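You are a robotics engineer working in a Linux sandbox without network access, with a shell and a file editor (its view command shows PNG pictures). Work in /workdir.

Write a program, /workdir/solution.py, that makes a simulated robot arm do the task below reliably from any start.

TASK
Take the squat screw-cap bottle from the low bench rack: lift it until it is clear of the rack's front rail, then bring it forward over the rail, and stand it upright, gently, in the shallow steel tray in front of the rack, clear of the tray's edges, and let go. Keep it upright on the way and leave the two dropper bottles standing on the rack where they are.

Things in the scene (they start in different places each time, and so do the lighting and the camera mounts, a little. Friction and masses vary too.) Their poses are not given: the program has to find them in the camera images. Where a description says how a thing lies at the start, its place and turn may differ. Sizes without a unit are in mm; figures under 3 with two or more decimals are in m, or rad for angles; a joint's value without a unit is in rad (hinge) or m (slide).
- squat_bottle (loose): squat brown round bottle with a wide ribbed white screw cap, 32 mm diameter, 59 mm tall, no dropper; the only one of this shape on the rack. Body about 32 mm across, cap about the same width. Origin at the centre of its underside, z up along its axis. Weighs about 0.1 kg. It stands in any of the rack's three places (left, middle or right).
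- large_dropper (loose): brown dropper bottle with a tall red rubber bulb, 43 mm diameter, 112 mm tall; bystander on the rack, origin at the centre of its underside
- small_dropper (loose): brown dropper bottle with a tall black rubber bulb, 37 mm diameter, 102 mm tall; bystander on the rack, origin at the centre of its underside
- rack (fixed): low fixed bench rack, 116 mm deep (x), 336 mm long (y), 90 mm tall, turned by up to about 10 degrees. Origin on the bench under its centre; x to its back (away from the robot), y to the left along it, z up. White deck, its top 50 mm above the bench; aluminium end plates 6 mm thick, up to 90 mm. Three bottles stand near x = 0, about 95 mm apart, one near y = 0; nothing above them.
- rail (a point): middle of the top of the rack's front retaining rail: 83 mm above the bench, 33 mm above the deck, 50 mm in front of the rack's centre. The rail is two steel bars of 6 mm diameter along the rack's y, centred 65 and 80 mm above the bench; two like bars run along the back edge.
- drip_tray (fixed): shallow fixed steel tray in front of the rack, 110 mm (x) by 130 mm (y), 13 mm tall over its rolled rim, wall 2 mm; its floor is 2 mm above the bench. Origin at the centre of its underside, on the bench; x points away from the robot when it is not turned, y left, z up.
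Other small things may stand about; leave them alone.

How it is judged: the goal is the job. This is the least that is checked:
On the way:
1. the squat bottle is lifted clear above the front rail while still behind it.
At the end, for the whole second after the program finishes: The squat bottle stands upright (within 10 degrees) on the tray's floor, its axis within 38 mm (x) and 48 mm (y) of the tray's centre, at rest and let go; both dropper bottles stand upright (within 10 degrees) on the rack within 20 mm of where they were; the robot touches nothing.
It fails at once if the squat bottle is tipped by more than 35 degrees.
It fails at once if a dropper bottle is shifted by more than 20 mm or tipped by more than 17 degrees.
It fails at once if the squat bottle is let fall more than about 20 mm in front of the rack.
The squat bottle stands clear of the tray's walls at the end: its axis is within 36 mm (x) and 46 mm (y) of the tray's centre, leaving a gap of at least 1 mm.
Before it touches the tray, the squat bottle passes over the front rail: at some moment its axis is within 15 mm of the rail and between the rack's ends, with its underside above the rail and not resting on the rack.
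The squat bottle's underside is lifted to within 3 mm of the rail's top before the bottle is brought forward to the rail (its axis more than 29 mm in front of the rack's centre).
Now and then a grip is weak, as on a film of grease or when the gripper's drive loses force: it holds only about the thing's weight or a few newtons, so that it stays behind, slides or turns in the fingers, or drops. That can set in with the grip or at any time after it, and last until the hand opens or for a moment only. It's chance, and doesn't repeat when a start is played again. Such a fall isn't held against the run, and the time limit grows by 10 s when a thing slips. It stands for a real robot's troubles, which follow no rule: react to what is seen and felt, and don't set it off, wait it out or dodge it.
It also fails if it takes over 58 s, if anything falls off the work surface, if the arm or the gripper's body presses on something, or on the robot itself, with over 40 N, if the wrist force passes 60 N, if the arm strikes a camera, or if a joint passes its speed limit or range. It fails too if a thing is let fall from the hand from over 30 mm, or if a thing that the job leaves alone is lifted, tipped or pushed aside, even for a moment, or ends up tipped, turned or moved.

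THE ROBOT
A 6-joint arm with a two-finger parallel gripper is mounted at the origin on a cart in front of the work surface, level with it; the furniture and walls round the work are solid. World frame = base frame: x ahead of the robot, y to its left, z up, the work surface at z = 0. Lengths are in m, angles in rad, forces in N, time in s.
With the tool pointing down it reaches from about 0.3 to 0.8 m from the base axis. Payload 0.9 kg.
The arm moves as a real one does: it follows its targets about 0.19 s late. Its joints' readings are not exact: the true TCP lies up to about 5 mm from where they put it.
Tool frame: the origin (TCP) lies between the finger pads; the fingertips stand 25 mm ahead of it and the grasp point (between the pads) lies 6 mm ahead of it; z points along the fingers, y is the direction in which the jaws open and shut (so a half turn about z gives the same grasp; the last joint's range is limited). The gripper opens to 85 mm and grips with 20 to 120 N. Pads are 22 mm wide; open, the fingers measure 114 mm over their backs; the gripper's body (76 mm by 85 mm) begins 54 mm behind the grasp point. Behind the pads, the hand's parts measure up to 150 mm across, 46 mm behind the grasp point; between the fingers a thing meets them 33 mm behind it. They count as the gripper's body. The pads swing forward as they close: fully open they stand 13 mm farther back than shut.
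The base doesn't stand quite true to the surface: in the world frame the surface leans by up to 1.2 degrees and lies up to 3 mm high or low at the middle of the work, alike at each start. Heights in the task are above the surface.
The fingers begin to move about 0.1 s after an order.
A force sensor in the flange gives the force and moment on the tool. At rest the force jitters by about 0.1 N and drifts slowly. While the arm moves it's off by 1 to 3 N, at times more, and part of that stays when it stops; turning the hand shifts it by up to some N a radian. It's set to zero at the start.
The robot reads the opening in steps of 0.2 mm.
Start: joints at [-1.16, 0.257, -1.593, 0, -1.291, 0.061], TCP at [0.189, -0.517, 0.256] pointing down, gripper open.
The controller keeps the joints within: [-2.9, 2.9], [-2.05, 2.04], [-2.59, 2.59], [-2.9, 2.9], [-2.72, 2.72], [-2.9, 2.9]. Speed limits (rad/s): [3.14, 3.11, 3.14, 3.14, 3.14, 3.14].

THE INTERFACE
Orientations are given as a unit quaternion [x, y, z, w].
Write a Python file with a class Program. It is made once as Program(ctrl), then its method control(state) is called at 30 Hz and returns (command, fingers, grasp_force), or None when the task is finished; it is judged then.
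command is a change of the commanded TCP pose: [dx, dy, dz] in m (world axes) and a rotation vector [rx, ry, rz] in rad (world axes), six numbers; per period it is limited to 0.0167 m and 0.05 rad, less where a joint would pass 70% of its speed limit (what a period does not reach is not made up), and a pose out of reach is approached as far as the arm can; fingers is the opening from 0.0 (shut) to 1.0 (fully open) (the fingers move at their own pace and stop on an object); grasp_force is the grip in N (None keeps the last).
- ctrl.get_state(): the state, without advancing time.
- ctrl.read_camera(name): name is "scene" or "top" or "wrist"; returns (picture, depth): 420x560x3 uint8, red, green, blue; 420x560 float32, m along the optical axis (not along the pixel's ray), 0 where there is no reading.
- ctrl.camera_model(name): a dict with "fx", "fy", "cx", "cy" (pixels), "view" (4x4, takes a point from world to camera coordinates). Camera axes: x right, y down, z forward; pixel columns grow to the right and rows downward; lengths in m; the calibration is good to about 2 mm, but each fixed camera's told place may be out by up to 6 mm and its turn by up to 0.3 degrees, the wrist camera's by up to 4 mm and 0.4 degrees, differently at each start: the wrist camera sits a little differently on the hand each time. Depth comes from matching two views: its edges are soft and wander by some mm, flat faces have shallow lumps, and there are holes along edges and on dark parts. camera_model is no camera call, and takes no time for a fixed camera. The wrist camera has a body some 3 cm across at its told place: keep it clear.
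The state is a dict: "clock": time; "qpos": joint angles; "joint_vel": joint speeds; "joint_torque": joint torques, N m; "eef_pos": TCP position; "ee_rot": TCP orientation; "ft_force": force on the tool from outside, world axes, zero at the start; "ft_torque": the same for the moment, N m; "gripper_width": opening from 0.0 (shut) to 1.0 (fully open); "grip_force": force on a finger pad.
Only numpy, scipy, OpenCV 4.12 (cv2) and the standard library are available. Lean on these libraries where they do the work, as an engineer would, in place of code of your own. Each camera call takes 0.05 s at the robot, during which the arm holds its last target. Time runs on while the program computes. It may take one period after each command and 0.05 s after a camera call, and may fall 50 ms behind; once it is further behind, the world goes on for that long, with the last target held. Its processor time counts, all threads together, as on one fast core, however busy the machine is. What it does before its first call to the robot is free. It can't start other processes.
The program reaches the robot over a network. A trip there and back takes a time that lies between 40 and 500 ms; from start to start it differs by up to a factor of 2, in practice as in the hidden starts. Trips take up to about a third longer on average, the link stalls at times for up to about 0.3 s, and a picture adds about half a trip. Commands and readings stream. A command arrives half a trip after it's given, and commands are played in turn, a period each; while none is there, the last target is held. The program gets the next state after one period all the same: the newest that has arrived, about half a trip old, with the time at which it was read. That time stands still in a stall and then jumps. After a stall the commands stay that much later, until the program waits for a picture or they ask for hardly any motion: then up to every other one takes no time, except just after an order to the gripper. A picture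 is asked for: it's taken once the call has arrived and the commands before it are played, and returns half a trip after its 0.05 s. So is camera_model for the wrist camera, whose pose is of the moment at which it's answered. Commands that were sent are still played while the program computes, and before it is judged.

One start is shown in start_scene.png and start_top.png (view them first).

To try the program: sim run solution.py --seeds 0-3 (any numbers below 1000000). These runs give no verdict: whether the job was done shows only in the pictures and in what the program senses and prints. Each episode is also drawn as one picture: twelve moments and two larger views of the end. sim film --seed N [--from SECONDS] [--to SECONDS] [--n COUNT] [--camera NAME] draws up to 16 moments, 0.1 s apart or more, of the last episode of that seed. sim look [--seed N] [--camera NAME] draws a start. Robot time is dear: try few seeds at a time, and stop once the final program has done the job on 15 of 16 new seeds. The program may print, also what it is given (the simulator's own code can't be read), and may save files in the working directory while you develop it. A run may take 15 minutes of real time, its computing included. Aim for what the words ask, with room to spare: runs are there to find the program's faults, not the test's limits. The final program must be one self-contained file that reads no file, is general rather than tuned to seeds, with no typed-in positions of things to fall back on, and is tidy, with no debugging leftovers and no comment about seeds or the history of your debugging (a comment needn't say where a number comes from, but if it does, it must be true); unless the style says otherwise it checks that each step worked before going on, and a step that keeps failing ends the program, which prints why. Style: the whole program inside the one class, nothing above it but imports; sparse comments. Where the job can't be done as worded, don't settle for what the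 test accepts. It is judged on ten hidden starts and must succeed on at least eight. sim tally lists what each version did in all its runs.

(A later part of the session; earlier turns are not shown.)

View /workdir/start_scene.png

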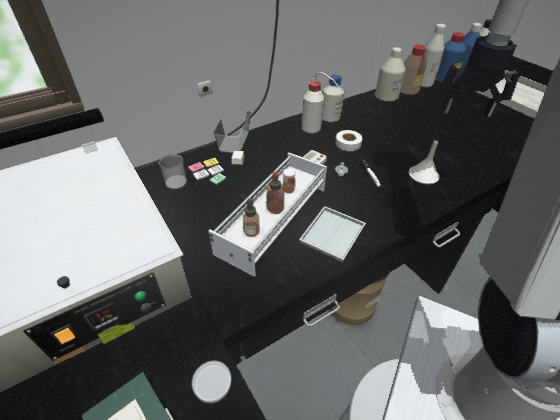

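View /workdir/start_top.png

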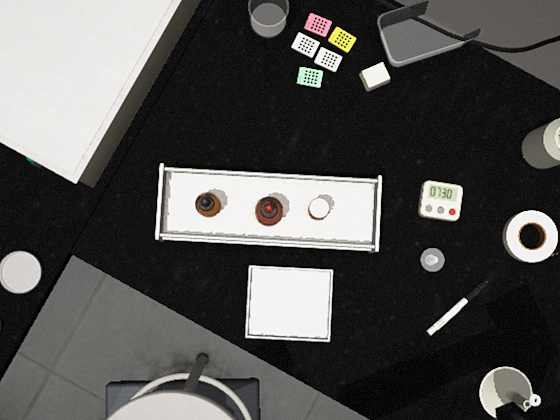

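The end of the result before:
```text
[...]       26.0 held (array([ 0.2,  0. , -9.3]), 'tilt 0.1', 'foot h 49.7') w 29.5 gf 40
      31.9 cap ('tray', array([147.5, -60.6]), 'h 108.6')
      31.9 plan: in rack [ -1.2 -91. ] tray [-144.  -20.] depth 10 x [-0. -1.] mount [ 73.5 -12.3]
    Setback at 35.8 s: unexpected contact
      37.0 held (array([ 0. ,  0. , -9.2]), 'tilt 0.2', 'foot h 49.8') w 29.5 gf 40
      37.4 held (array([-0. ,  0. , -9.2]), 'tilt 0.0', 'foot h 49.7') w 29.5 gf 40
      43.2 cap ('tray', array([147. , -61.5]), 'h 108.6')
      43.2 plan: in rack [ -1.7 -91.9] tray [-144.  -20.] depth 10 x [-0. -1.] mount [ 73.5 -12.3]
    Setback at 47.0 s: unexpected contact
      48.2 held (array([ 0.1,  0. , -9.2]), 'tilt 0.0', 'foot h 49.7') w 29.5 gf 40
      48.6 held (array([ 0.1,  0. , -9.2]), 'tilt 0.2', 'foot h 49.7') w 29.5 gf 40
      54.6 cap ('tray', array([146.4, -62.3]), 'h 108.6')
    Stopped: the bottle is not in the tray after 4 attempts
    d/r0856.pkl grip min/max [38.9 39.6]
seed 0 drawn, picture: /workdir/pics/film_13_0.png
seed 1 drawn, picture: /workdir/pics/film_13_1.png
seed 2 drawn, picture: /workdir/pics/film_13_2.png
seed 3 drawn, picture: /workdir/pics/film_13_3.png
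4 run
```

```bash
cd /workdir; cat > tr.py <<'E'
import pickle,sys,numpy as np
np.set_printoptions(precision=1,suppress=True)
log,sh=pickle.load(open(f'd/r{sys.argv[1]}.pkl','rb'));a,b=map(float,sys.argv[2:4])
for s,p,n in log[::int(sys.argv[4])]:
    if a<=s['clock']<=b: print('%.2f'%s['clock'],'cmd %.1f z %.2f'%(p[2]*1e3,s['eef_pos'][2]*1e3),s['ft_force'],'w %.1f gf %.0f'%(s['gripper_width']*85,s['grip_force']),'v %.3f'%abs(s['joint_vel']).max(),n)
E
python3 tr.py 0856 10.5 18.5 3; echo; python3 tr.py 3739 26 36 3; echo;  python3 tr.py 6269 50.3 56 3
```

View /workdir/pics/film_13_2.png

```text
10.54 cmd 142.6 z 191.45 [ 0.2 -0.1  0.9] w 46.0 gf 0 v 0.163 grasp/move
10.66 cmd 133.4 z 181.04 [-0.1 -0.5 -0.2] w 46.0 gf 0 v 0.178 grasp/move
10.76 cmd 125.0 z 171.58 [ 0.1 -0.1 -0.6] w 46.0 gf 0 v 0.183 grasp/move
10.87 cmd 117.5 z 161.06 [ 0.  -0.5 -0.3] w 46.0 gf 0 v 0.187 grasp/move
10.97 cmd 111.2 z 151.35 [ 0.1 -0.3  0. ] w 46.0 gf 0 v 0.182 grasp/move
11.06 cmd 106.4 z 142.68 [-0.4  0.   0.7] w 46.0 gf 0 v 0.174 grasp/move
11.08 cmd 103.3 z 140.38 [ 0.3  0.2 -0.7] w 46.0 gf 0 v 0.174 grasp/move
11.26 cmd 102.3 z 125.44 [ 0.1 -0.3 -0.3] w 46.0 gf 0 v 0.146 grasp/move
11.36 cmd 102.3 z 118.29 [-0.1 -0.1  0.1] w 46.0 gf 0 v 0.112 grasp/move
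11.46 cmd 102.3 z 112.82 [-0.3 -0.6 -0.2] w 46.0 gf 0 v 0.093 grasp/move
11.56 cmd 102.3 z 108.44 [-0.  -0.3 -0.2] w 46.0 gf 0 v 0.071 grasp/move
11.66 cmd 102.3 z 105.33 [ 0.2 -0.4  0.1] w 46.0 gf 0 v 0.041 grasp/move
11.75 cmd 102.3 z 103.92 [-0.1 -0.6 -0.4] w 46.0 gf 0 v 0.019 grasp/move
11.84 cmd 102.3 z 103.42 [-0.1 -0.1 -0.4] w 46.0 gf 0 v 0.009 grasp/wait
11.96 cmd 102.3 z 103.18 [ 0.  -0.1 -0.2] w 46.0 gf 0 v 0.010 grasp/wait
12.05 cmd 102.3 z 103.05 [-0.  -0.6 -0.2] w 46.0 gf 0 v 0.001 grasp/wait
12.14 cmd 102.3 z 102.97 [ 0.  -0.4  0. ] w 46.0 gf 0 v 0.002 grasp/wait
12.26 cmd 102.3 z 102.90 [ 0.4 -0.3  0.1] w 35.3 gf 0 v 0.001 grasp/wait
12.34 cmd 102.3 z 103.09 [-0.3 -0.9 11.3] w 29.7 gf 39 v 0.001 grasp/pause
12.47 cmd 102.3 z 103.09 [-0.2 -1.  11.4] w 29.7 gf 39 v 0.001 grasp/pause
12.54 cmd 104.4 z 103.09 [-0.2 -0.3 11.3] w 29.7 gf 39 v 0.001 lift/move
12.65 cmd 108.7 z 103.09 [-0.2 -0.6 11.2] w 29.7 gf 39 v 0.001 lift/move
12.76 cmd 112.0 z 103.08 [-0.5 -0.4 11.4] w 29.7 gf 39 v 0.001 lift/move
12.86 cmd 112.3 z 103.09 [-0.  -0.7 11.1] w 29.7 gf 39 v 0.001 lift/move
12.96 cmd 112.3 z 103.09 [-0.1 -0.6 11.4] w 29.7 gf 39 v 0.001 lift/move
13.06 cmd 112.3 z 103.21 [ 0.7 -0.8  0.7] w 29.5 gf 39 v 0.079 lift/move
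13.17 cmd 102.3 z 104.49 [-0.  -0.3 -2.1] w 29.5 gf 40 v 0.053 lift/move/back_off
13.26 cmd 102.3 z 107.34 [-0.5 -0.8 -2.8] w 29.5 gf 40 v 0.037 recover/settle/wait
13.36 cmd 102.3 z 110.07 [ 0.1 -0.3 -2. ] w 29.5 gf 40 v 0.022 recover/settle/wait
13.43 cmd 102.3 z 111.09 [-0.3 -0.2 -2. ] w 29.5 gf 40 v 0.011 recover/settle/wait
13.56 cmd 102.3 z 111.19 [-0.3 -0.3 -2.6] w 29.5 gf 40 v 0.096 recover/settle/wait
13.67 cmd 102.3 z 109.27 [ 0.1 -0.1 -1.8] w 29.5 gf 40 v 0.044 recover/settle/wait
13.75 cmd 102.3 z 106.99 [-0.3 -0.8 -1.2] w 29.5 gf 40 v 0.030 recover/settle/wait
13.84 cmd 102.3 z 105.02 [ 0.  -0.5 -1.8] w 29.5 gf 40 v 0.016 recover/settle/wait
13.96 cmd 102.5 z 103.89 [ 0.2 -0.1 -1.4] w 29.5 gf 40 v 0.006 recover/set_down/move
14.88 cmd 105.0 z 103.17 [-0.6 -0.2  4.6] w 29.5 gf 40 v 0.001 recover/set_down/move
15.00 cmd 105.9 z 103.17 [-0.6 -0.1  4.7] w 29.5 gf 40 v 0.001 recover/set_down/move
15.07 cmd 105.9 z 103.17 [-0.5 -0.2  4.6] w 29.5 gf 40 v 0.001 recover/set_down/move
15.19 cmd 105.9 z 103.17 [-0.2 -0.1  4.6] w 29.5 gf 40 v 0.001 recover/set_down/move
15.30 cmd 105.9 z 103.18 [-0.1 -0.4  4.5] w 29.5 gf 40 v 0.007 recover/set_down/move
15.40 cmd 105.9 z 103.19 [ 1.  -0.6  3.7] w 29.5 gf 40 v 0.033 recover/set_down/move
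15.50 cmd 105.9 z 103.19 [ 1.4 -0.6  3.9] w 29.5 gf 40 v 0.015 recover/set_down/move
15.57 cmd 105.9 z 103.19 [ 1.2 -0.9  3.8] w 29.5 gf 40 v 0.013 recover/set_down/move
15.69 cmd 105.9 z 103.31 [ 0.5 -0.3 -1.8] w 29.5 gf 40 v 0.013 recover/set_down/move
15.80 cmd 105.9 z 103.94 [ 0.5 -0.5 -2. ] w 29.5 gf 40 v 0.011 recover/set_down/move
15.86 cmd 105.9 z 104.60 [ 0.1 -0.3 -2.3] w 29.5 gf 40 v 0.011 recover/set_down/mean_force
15.97 cmd 105.9 z 105.60 [ 0.5 -0.6 -2.1] w 29.5 gf 40 v 0.006 recover/set_down/mean_force
16.09 cmd 105.6 z 106.04 [-0.1 -0.4 -2.3] w 29.5 gf 40 v 0.002 recover/set_down
16.17 cmd 105.3 z 106.18 [ 0.2 -0.3 -2.1] w 29.5 gf 40 v 0.002 recover/set_down
16.27 cmd 105.0 z 106.30 [ 0.  -0.4 -2.1] w 29.5 gf 40 v 0.001 recover/set_down
16.39 cmd 104.7 z 106.36 [-0.  -0.6 -2. ] w 29.5 gf 40 v 0.002 recover/set_down
16.48 cmd 104.4 z 106.36 [ 0.3 -0.3 -1.9] w 29.5 gf 40 v 0.001 recover/set_down
16.57 cmd 104.1 z 106.35 [ 0.2 -0.2 -1.9] w 29.5 gf 40 v 0.001 recover/set_down
16.66 cmd 103.8 z 106.35 [ 0.  -0.5 -2.1] w 29.5 gf 40 v 0.001 recover/set_down
16.79 cmd 103.5 z 106.36 [-0.  -0.4 -2.1] w 29.5 gf 40 v 0.004 recover/set_down
16.89 cmd 103.2 z 106.36 [-0.4 -0.3 -2.3] w 29.5 gf 40 v 0.003 recover/set_down
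16.99 cmd 102.9 z 106.35 [ 0.1 -0.4 -2.1] w 29.5 gf 40 v 0.019 recover/set_down
17.08 cmd 102.6 z 106.35 [ 0.2  0.  -1.9] w 29.5 gf 40 v 0.011 recover/set_down
17.18 cmd 102.3 z 106.35 [ 0.3  0.  -2.1] w 29.5 gf 40 v 0.010 recover/set_down
17.28 cmd 102.0 z 106.22 [ 0.1 -0.4 -2.3] w 29.5 gf 40 v 0.010 recover/set_down
17.40 cmd 101.7 z 105.31 [-0.4 -0.1 -2.2] w 29.5 gf 40 v 0.014 recover/set_down
17.48 cmd 101.4 z 104.69 [-0.  -0.4 -1.7] w 29.5 gf 40 v 0.010 recover/set_down
17.60 cmd 101.1 z 104.00 [ 0.3  0.  -1.6] w 29.5 gf 40 v 0.010 recover/set_down
17.69 cmd 100.8 z 103.31 [ 0.1 -0.4 -1.5] w 29.5 gf 40 v 0.008 recover/set_down
17.79 cmd 104.5 z 103.19 [-0.3  0.1  1.7] w 29.5 gf 40 v 0.002 recover/set_down/pause
17.88 cmd 104.5 z 103.16 [-0.4  0.   3.6] w 29.5 gf 40 v 0.003 recover/set_down/pause
17.98 cmd 104.5 z 103.14 [-1.2  0.2  6.4] w 29.5 gf 40 v 0.003 withdraw/set_fingers/wait
18.09 cmd 104.5 z 103.11 [-1.4  0.6  9.7] w 29.5 gf 41 v 0.001 withdraw/set_fingers/wait
18.20 cmd 104.5 z 103.11 [-1.6  0.6  9.9] w 29.5 gf 41 v 0.001 withdraw/set_fingers/wait
18.27 cmd 104.5 z 103.11 [-1.6  0.3  9.7] w 29.5 gf 41 v 0.001 withdraw/set_fingers/wait
18.40 cmd 104.5 z 103.02 [ 0.4 -0.5  0.8] w 35.5 gf 0 v 0.002 withdraw/set_fingers/wait
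18.47 cmd 105.6 z 102.96 [ 0.2 -0.3  0. ] w 44.9 gf 0 v 0.020 withdraw/move

26.05 cmd 169.6 z 168.49 [-0.1 -0.3 -1.2] w 28.0 gf 39 v 0.037 lift/move
26.18 cmd 169.6 z 169.52 [-0.5 -0.7 -1.7] w 28.0 gf 39 v 0.011 deliver/move
26.74 cmd 169.6 z 170.11 [-0.3 -1.1 -1.7] w 28.0 gf 39 v 0.008 deliver/move
26.85 cmd 169.6 z 170.13 [-0.  -0.9 -1.7] w 28.0 gf 39 v 0.001 deliver/move
26.95 cmd 169.6 z 170.14 [-0.6 -0.8 -1.7] w 28.0 gf 39 v 0.002 deliver/move
27.04 cmd 169.6 z 170.31 [-0.5 -0.7 -2. ] w 28.0 gf 39 v 0.009 deliver/move
27.12 cmd 169.6 z 171.39 [ 0.  -0.5 -2. ] w 28.0 gf 39 v 0.040 deliver/move
27.25 cmd 169.6 z 171.64 [ 0.4 -0.6 -1.6] w 28.0 gf 39 v 0.159 deliver/move
27.34 cmd 169.6 z 170.96 [-0.1 -0.5 -1.5] w 28.0 gf 39 v 0.208 deliver/move
27.45 cmd 169.6 z 170.65 [-0.4 -0.6 -1.8] w 28.0 gf 39 v 0.249 deliver/move
27.54 cmd 169.5 z 170.68 [ 0.2 -0.6 -1.3] w 28.0 gf 39 v 0.262 deliver/move
27.64 cmd 169.5 z 170.51 [ 0.4 -0.6 -1.4] w 28.0 gf 39 v 0.302 deliver/move
27.74 cmd 169.4 z 170.45 [ 0.2  0.5 -0.9] w 28.0 gf 39 v 0.320 deliver/move
27.85 cmd 169.4 z 170.54 [-0.6 -0.9 -1.4] w 28.0 gf 39 v 0.328 deliver/move
27.94 cmd 169.3 z 170.61 [-0.   0.4 -1.7] w 28.0 gf 39 v 0.324 deliver/move
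28.03 cmd 169.2 z 170.63 [ 0.4 -0.6 -1.5] w 28.0 gf 39 v 0.310 deliver/move
28.14 cmd 169.2 z 170.63 [-0.2 -0.7 -1.2] w 28.0 gf 39 v 0.287 deliver/move
28.24 cmd 169.1 z 170.50 [ 0.6 -0.2 -1.1] w 28.0 gf 39 v 0.256 deliver/move
28.33 cmd 169.0 z 170.33 [-0.2 -0.5 -0.9] w 28.0 gf 39 v 0.224 deliver/move
28.43 cmd 168.9 z 170.18 [ 0.4 -0.1 -1.3] w 28.0 gf 39 v 0.212 deliver/move
28.55 cmd 168.9 z 170.01 [-0.1  0.2 -0.8] w 28.0 gf 39 v 0.237 deliver/move
28.62 cmd 168.8 z 169.92 [ 0.2 -0.1 -1.7] w 28.0 gf 39 v 0.242 deliver/move
28.74 cmd 168.7 z 169.76 [ 0.4  0.5 -0.8] w 28.0 gf 39 v 0.251 deliver/move
28.85 cmd 168.7 z 169.62 [-0.1  0.3 -0.9] w 28.0 gf 39 v 0.256 deliver/move
28.94 cmd 168.6 z 169.52 [-0.5  0.2 -1.4] w 28.0 gf 39 v 0.251 deliver/move
29.03 cmd 168.6 z 169.52 [-0.4 -0.5 -1.8] w 28.0 gf 39 v 0.237 deliver/move
29.13 cmd 168.6 z 169.52 [-0.2 -0.3 -1.3] w 28.0 gf 39 v 0.212 deliver/move
29.25 cmd 168.6 z 169.79 [-0.4 -0.4 -0.9] w 28.0 gf 39 v 0.173 deliver/move
29.33 cmd 168.6 z 169.59 [-0.1 -0.  -1.3] w 28.0 gf 39 v 0.139 deliver/move
29.44 cmd 168.6 z 169.21 [-0.3 -0.4 -0.5] w 28.0 gf 39 v 0.087 deliver/move
29.54 cmd 168.6 z 169.05 [-0.2  0.3 -1.1] w 28.0 gf 39 v 0.042 deliver/move
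29.62 cmd 168.6 z 169.07 [-0.1 -0.3 -1.4] w 28.0 gf 39 v 0.022 deliver/move
29.72 cmd 167.4 z 169.12 [-0.7  0.1 -1.2] w 28.0 gf 39 v 0.008 deliver/move
29.85 cmd 161.5 z 169.18 [-0.4  0.2 -1.2] w 28.0 gf 39 v 0.002 deliver/move
29.93 cmd 152.3 z 169.17 [-0.6 -0.1 -1.6] w 28.0 gf 39 v 0.002 deliver/move
30.02 cmd 141.0 z 169.16 [-0.9 -0.2 -1. ] w 28.0 gf 39 v 0.001 deliver/move
30.13 cmd 129.3 z 168.89 [-0.3 -0.4 -1. ] w 28.0 gf 39 v 0.015 deliver/move
30.24 cmd 118.5 z 167.02 [-0.1 -0.3 -0.2] w 28.0 gf 39 v 0.139 deliver/move
30.34 cmd 110.2 z 160.80 [-0.2 -0.7  0. ] w 28.0 gf 39 v 0.183 deliver/move
30.45 cmd 105.9 z 149.80 [-0.3 -1.  -0.9] w 28.0 gf 39 v 0.235 deliver/move
30.52 cmd 105.5 z 141.34 [-0.9 -0.4 -1.3] w 28.0 gf 39 v 0.250 deliver/move
30.63 cmd 105.5 z 129.18 [-1.2 -0.7 -1. ] w 28.0 gf 39 v 0.240 deliver/move
30.63 cmd 105.5 z 129.18 [-1.2 -0.7 -1. ] w 28.0 gf 39 v 0.240 deliver/move
30.63 cmd 105.5 z 129.18 [-1.2 -0.7 -1. ] w 28.0 gf 39 v 0.240 deliver/move
30.94 cmd 105.5 z 108.14 [-0.4 -0.9 -0.8] w 28.0 gf 39 v 0.053 deliver/move
31.02 cmd 105.5 z 107.17 [-0.7 -1.2 -0.9] w 28.0 gf 39 v 0.025 deliver/move
31.15 cmd 105.4 z 106.70 [-0.5 -0.4 -0.7] w 28.0 gf 39 v 0.008 deliver/set_down/move
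31.66 cmd 103.9 z 106.12 [-0.3 -0.7 -0.5] w 28.0 gf 39 v 0.001 deliver/set_down/move
31.76 cmd 100.9 z 106.10 [-0.3 -0.5 -1. ] w 28.0 gf 39 v 0.001 deliver/set_down/move
31.86 cmd 96.9 z 106.10 [-0.4 -0.5 -0.7] w 28.0 gf 39 v 0.001 deliver/set_down/move
31.94 cmd 92.2 z 105.97 [-0.5 -0.5 -0.8] w 28.0 gf 39 v 0.016 deliver/set_down/move
32.04 cmd 87.2 z 105.12 [-0.6 -0.5 -0.6] w 28.0 gf 39 v 0.034 deliver/set_down/move
32.17 cmd 82.4 z 102.44 [-0.4 -0.  -0.7] w 28.0 gf 39 v 0.064 deliver/set_down/move
32.26 cmd 78.1 z 99.43 [-0.3 -0.5 -0.8] w 28.0 gf 39 v 0.076 deliver/set_down/move
32.36 cmd 74.7 z 95.60 [-0.2 -0.2 -0.4] w 28.0 gf 39 v 0.094 deliver/set_down/move
32.45 cmd 72.7 z 91.58 [-0.7 -0.2 -0.5] w 28.0 gf 39 v 0.104 deliver/set_down/move
32.55 cmd 72.3 z 86.87 [-0.8 -0.2 -0.5] w 28.0 gf 39 v 0.105 deliver/set_down/move
32.67 cmd 72.3 z 81.61 [-0.6 -0.6 -0.9] w 28.0 gf 39 v 0.095 deliver/set_down/move
32.77 cmd 72.3 z 77.93 [-0.4 -0.5 -0.9] w 28.0 gf 39 v 0.069 deliver/set_down/move
32.86 cmd 72.3 z 75.53 [-0.6 -0.3 -0.8] w 28.0 gf 39 v 0.050 deliver/set_down/move
32.95 cmd 72.3 z 74.02 [-0.7 -0.5 -0.7] w 28.0 gf 39 v 0.028 deliver/set_down/move
33.04 cmd 72.3 z 73.34 [-0.4 -0.2 -0.7] w 28.0 gf 39 v 0.011 deliver/set_down/mean_force
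33.14 cmd 72.3 z 73.10 [-0.2 -0.7 -1. ] w 28.0 gf 39 v 0.005 deliver/set_down/mean_force
33.25 cmd 72.0 z 72.99 [-0.5 -0.8 -0.8] w 28.0 gf 39 v 0.002 deliver/set_down
33.36 cmd 71.7 z 72.91 [-0.5 -0.5 -0.9] w 28.0 gf 39 v 0.001 deliver/set_down
33.46 cmd 71.4 z 72.87 [-0.6 -0.4 -0.6] w 28.0 gf 39 v 0.001 deliver/set_down
33.55 cmd 71.1 z 72.83 [-0.4 -0.3 -0.5] w 28.0 gf 39 v 0.002 deliver/set_down
33.65 cmd 70.8 z 72.69 [-0.4 -0.5 -0.5] w 28.0 gf 39 v 0.006 deliver/set_down
33.76 cmd 70.5 z 72.41 [-0.7 -0.9 -0.6] w 28.0 gf 39 v 0.005 deliver/set_down
33.87 cmd 70.2 z 72.10 [-0.4 -0.4 -0.7] w 28.0 gf 39 v 0.005 deliver/set_down
33.96 cmd 69.9 z 71.83 [-0.6 -0.9 -0.8] w 28.0 gf 39 v 0.005 deliver/set_down
34.05 cmd 69.6 z 71.56 [-0.4 -0.6 -0.8] w 28.0 gf 39 v 0.007 deliver/set_down
34.17 cmd 69.3 z 71.21 [-0.6 -1.  -0.7] w 28.0 gf 39 v 0.006 deliver/set_down
34.26 cmd 69.0 z 70.94 [-0.2 -0.5 -0.7] w 28.0 gf 39 v 0.008 deliver/set_down
34.34 cmd 68.7 z 70.69 [-0.4 -0.5 -0.7] w 28.0 gf 39 v 0.007 deliver/set_down
34.45 cmd 68.4 z 70.36 [-0.2 -0.5 -1. ] w 28.0 gf 39 v 0.006 deliver/set_down
34.47 cmd 68.1 z 70.31 [-0.1 -0.5 -0.9] w 28.0 gf 39 v 0.007 deliver/set_down
34.64 cmd 67.8 z 69.79 [-0.5 -0.7 -0.9] w 28.0 gf 39 v 0.008 deliver/set_down
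34.75 cmd 67.5 z 69.50 [-0.2 -0.5 -0.9] w 28.0 gf 39 v 0.005 deliver/set_down
34.86 cmd 67.2 z 69.30 [-0.3 -0.6 -1.2] w 28.0 gf 39 v 0.007 deliver/set_down
34.97 cmd 66.9 z 69.04 [-0.5 -0.5 -0.9] w 28.0 gf 39 v 0.005 deliver/set_down
35.06 cmd 67.8 z 68.89 [-1.1 -0.9  2.8] w 28.0 gf 40 v 0.002 deliver/set_down
35.16 cmd 67.8 z 68.86 [-1.8 -0.8  5.9] w 28.0 gf 40 v 0.003 deliver/set_down/pause
35.24 cmd 67.8 z 68.82 [-2.2 -0.5  9.3] w 28.0 gf 40 v 0.003 deliver/set_down/pause
35.36 cmd 67.8 z 68.79 [-3.   0.  13.1] w 28.2 gf 41 v 0.002 withdraw/set_fingers/wait
35.46 cmd 67.8 z 68.76 [-3.4  0.1 15.6] w 28.2 gf 41 v 0.001 withdraw/set_fingers/wait
35.57 cmd 67.8 z 68.76 [-3.5  0.  15.5] w 28.2 gf 41 v 0.001 withdraw/set_fingers/wait
35.63 cmd 67.8 z 68.75 [-3.3  0.  15.7] w 28.2 gf 41 v 0.001 withdraw/set_fingers/wait
35.77 cmd 68.0 z 68.36 [-0.  -0.4  0.2] w 45.4 gf 0 v 0.002 withdraw/move
35.82 cmd 71.1 z 68.32 [-0.4 -0.6  0.3] w 46.0 gf 0 v 0.001 withdraw/move
35.95 cmd 77.5 z 68.33 [-0.1 -0.6  0.2] w 46.0 gf 0 v 0.001 withdraw/move

50.34 cmd 104.4 z 105.05 [ 2.2 -0.9  0.7] w 41.3 gf 0 v 0.002 grasp/wait
50.45 cmd 104.4 z 105.23 [ 2.1 -1.2 11.7] w 29.5 gf 39 v 0.002 grasp/pause
50.56 cmd 104.4 z 105.24 [ 1.8 -1.2 11.6] w 29.5 gf 39 v 0.002 grasp/pause
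50.66 cmd 104.7 z 105.24 [ 2.1 -1.3 11.9] w 29.5 gf 39 v 0.001 lift/move
50.71 cmd 108.0 z 105.23 [ 1.6 -1.4 11.8] w 29.5 gf 39 v 0.001 lift/move
50.73 cmd 112.3 z 105.23 [ 1.5 -1.3 11.9] w 29.5 gf 39 v 0.002 lift/move
50.94 cmd 114.4 z 105.24 [ 1.7 -1.3 11.9] w 29.5 gf 39 v 0.001 lift/move
51.02 cmd 114.4 z 105.24 [ 1.8 -1.3 11.7] w 29.5 gf 39 v 0.000 lift/move
51.15 cmd 114.4 z 105.24 [ 1.8 -1.4 11.6] w 29.5 gf 39 v 0.001 lift/move
51.24 cmd 114.4 z 105.23 [ 1.5 -1.2 12. ] w 29.5 gf 39 v 0.001 lift/move
51.36 cmd 109.4 z 105.45 [ 2.5 -1.  -1.1] w 29.5 gf 40 v 0.096 lift/move/back_off
51.46 cmd 104.4 z 107.08 [ 1.9 -0.7 -1.5] w 29.5 gf 40 v 0.045 recover/settle/wait
51.55 cmd 104.4 z 110.16 [ 2.2 -0.6 -1.1] w 29.5 gf 40 v 0.033 recover/settle/wait
51.65 cmd 104.4 z 112.61 [ 2.2 -0.8 -1.1] w 29.5 gf 40 v 0.018 recover/settle/wait
51.75 cmd 104.4 z 113.50 [ 2.3 -1.2 -1.3] w 29.5 gf 40 v 0.003 recover/settle/wait
51.86 cmd 104.4 z 113.36 [ 1.9 -1.3 -1. ] w 29.5 gf 40 v 0.090 recover/settle/wait
51.93 cmd 104.4 z 112.12 [ 1.5 -0.9 -1.2] w 29.5 gf 40 v 0.048 recover/settle/wait
52.06 cmd 104.4 z 108.65 [ 1.4 -0.4 -0.7] w 29.5 gf 40 v 0.027 recover/settle/wait
52.16 cmd 104.4 z 106.81 [ 2.1 -0.9 -0.8] w 30.4 gf 13 v 0.012 recover/settle/wait
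52.24 cmd 104.4 z 106.36 [ 1.8 -0.8  0.9] w 30.6 gf 8 v 0.004 recover/settle/wait
53.35 cmd 106.2 z 105.00 [ 2.9 -0.8  0.9] w 30.6 gf 8 v 0.001 recover/set_down/move
53.49 cmd 108.0 z 105.00 [ 2.6 -1.   0.7] w 30.6 gf 8 v 0.001 recover/set_down/move
53.59 cmd 108.0 z 105.00 [ 2.8 -1.1  1. ] w 30.6 gf 8 v 0.000 recover/set_down/move
53.68 cmd 108.0 z 105.00 [ 2.7 -1.4  1. ] w 30.6 gf 8 v 0.002 recover/set_down/move
53.75 cmd 108.0 z 105.00 [ 2.5 -1.2  1. ] w 30.6 gf 8 v 0.001 recover/set_down/move
53.85 cmd 108.0 z 105.00 [ 3.1 -1.   1. ] w 30.6 gf 8 v 0.012 recover/set_down/move
53.99 cmd 108.0 z 105.00 [ 2.6 -1.1  0.6] w 30.6 gf 8 v 0.032 recover/set_down/move
54.08 cmd 108.0 z 104.99 [ 2.7 -1.   1. ] w 30.6 gf 8 v 0.017 recover/set_down/move
54.19 cmd 108.0 z 104.99 [ 2.4 -1.1  0.7] w 30.6 gf 8 v 0.011 recover/set_down/move
54.27 cmd 108.0 z 105.28 [ 2.5 -1.3  0.1] w 30.6 gf 8 v 0.007 recover/set_down/move
54.38 cmd 108.0 z 106.67 [ 2.  -0.9 -0.5] w 30.6 gf 7 v 0.013 recover/set_down/move
54.49 cmd 108.0 z 107.68 [ 1.9 -0.8 -0.4] w 30.6 gf 6 v 0.007 recover/set_down/mean_force
54.59 cmd 107.8 z 108.19 [ 1.9 -0.7 -0.9] w 29.3 gf 40 v 0.002 recover/set_down
54.69 cmd 107.5 z 108.18 [ 2.1 -0.6 -1.2] w 29.3 gf 40 v 0.001 recover/set_down
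54.78 cmd 107.2 z 108.18 [ 2.2 -0.7 -0.9] w 29.3 gf 40 v 0.001 recover/set_down
54.88 cmd 106.9 z 108.19 [ 1.9 -0.9 -1. ] w 29.3 gf 40 v 0.001 recover/set_down
54.98 cmd 106.6 z 108.19 [ 2.2 -0.7 -1.1] w 29.3 gf 40 v 0.004 recover/set_down
55.08 cmd 106.3 z 108.35 [ 2.  -0.6 -1. ] w 29.3 gf 40 v 0.001 recover/set_down
55.18 cmd 106.0 z 108.34 [ 2.2 -0.7 -1.3] w 29.3 gf 40 v 0.005 recover/set_down
55.28 cmd 105.7 z 108.34 [ 2.1 -0.7 -1. ] w 29.3 gf 40 v 0.002 recover/set_down
55.38 cmd 105.4 z 108.34 [ 2.1 -0.4 -1.4] w 29.3 gf 40 v 0.000 recover/set_down
55.48 cmd 105.1 z 108.35 [ 2.1 -0.5 -0.8] w 29.3 gf 40 v 0.013 recover/set_down
55.59 cmd 104.8 z 108.34 [ 2.2 -0.8 -1.1] w 29.3 gf 40 v 0.010 recover/set_down
55.69 cmd 104.5 z 108.35 [ 2.  -0.8 -0.6] w 29.3 gf 40 v 0.008 recover/set_down
55.78 cmd 104.2 z 108.35 [ 1.9 -0.8 -1. ] w 29.3 gf 40 v 0.008 recover/set_down
55.89 cmd 103.9 z 108.34 [ 1.9 -0.6 -0.8] w 29.3 gf 40 v 0.008 recover/set_down
55.99 cmd 103.6 z 108.26 [ 2.  -0.6 -0.5] w 29.3 gf 40 v 0.007 recover/set_down
```

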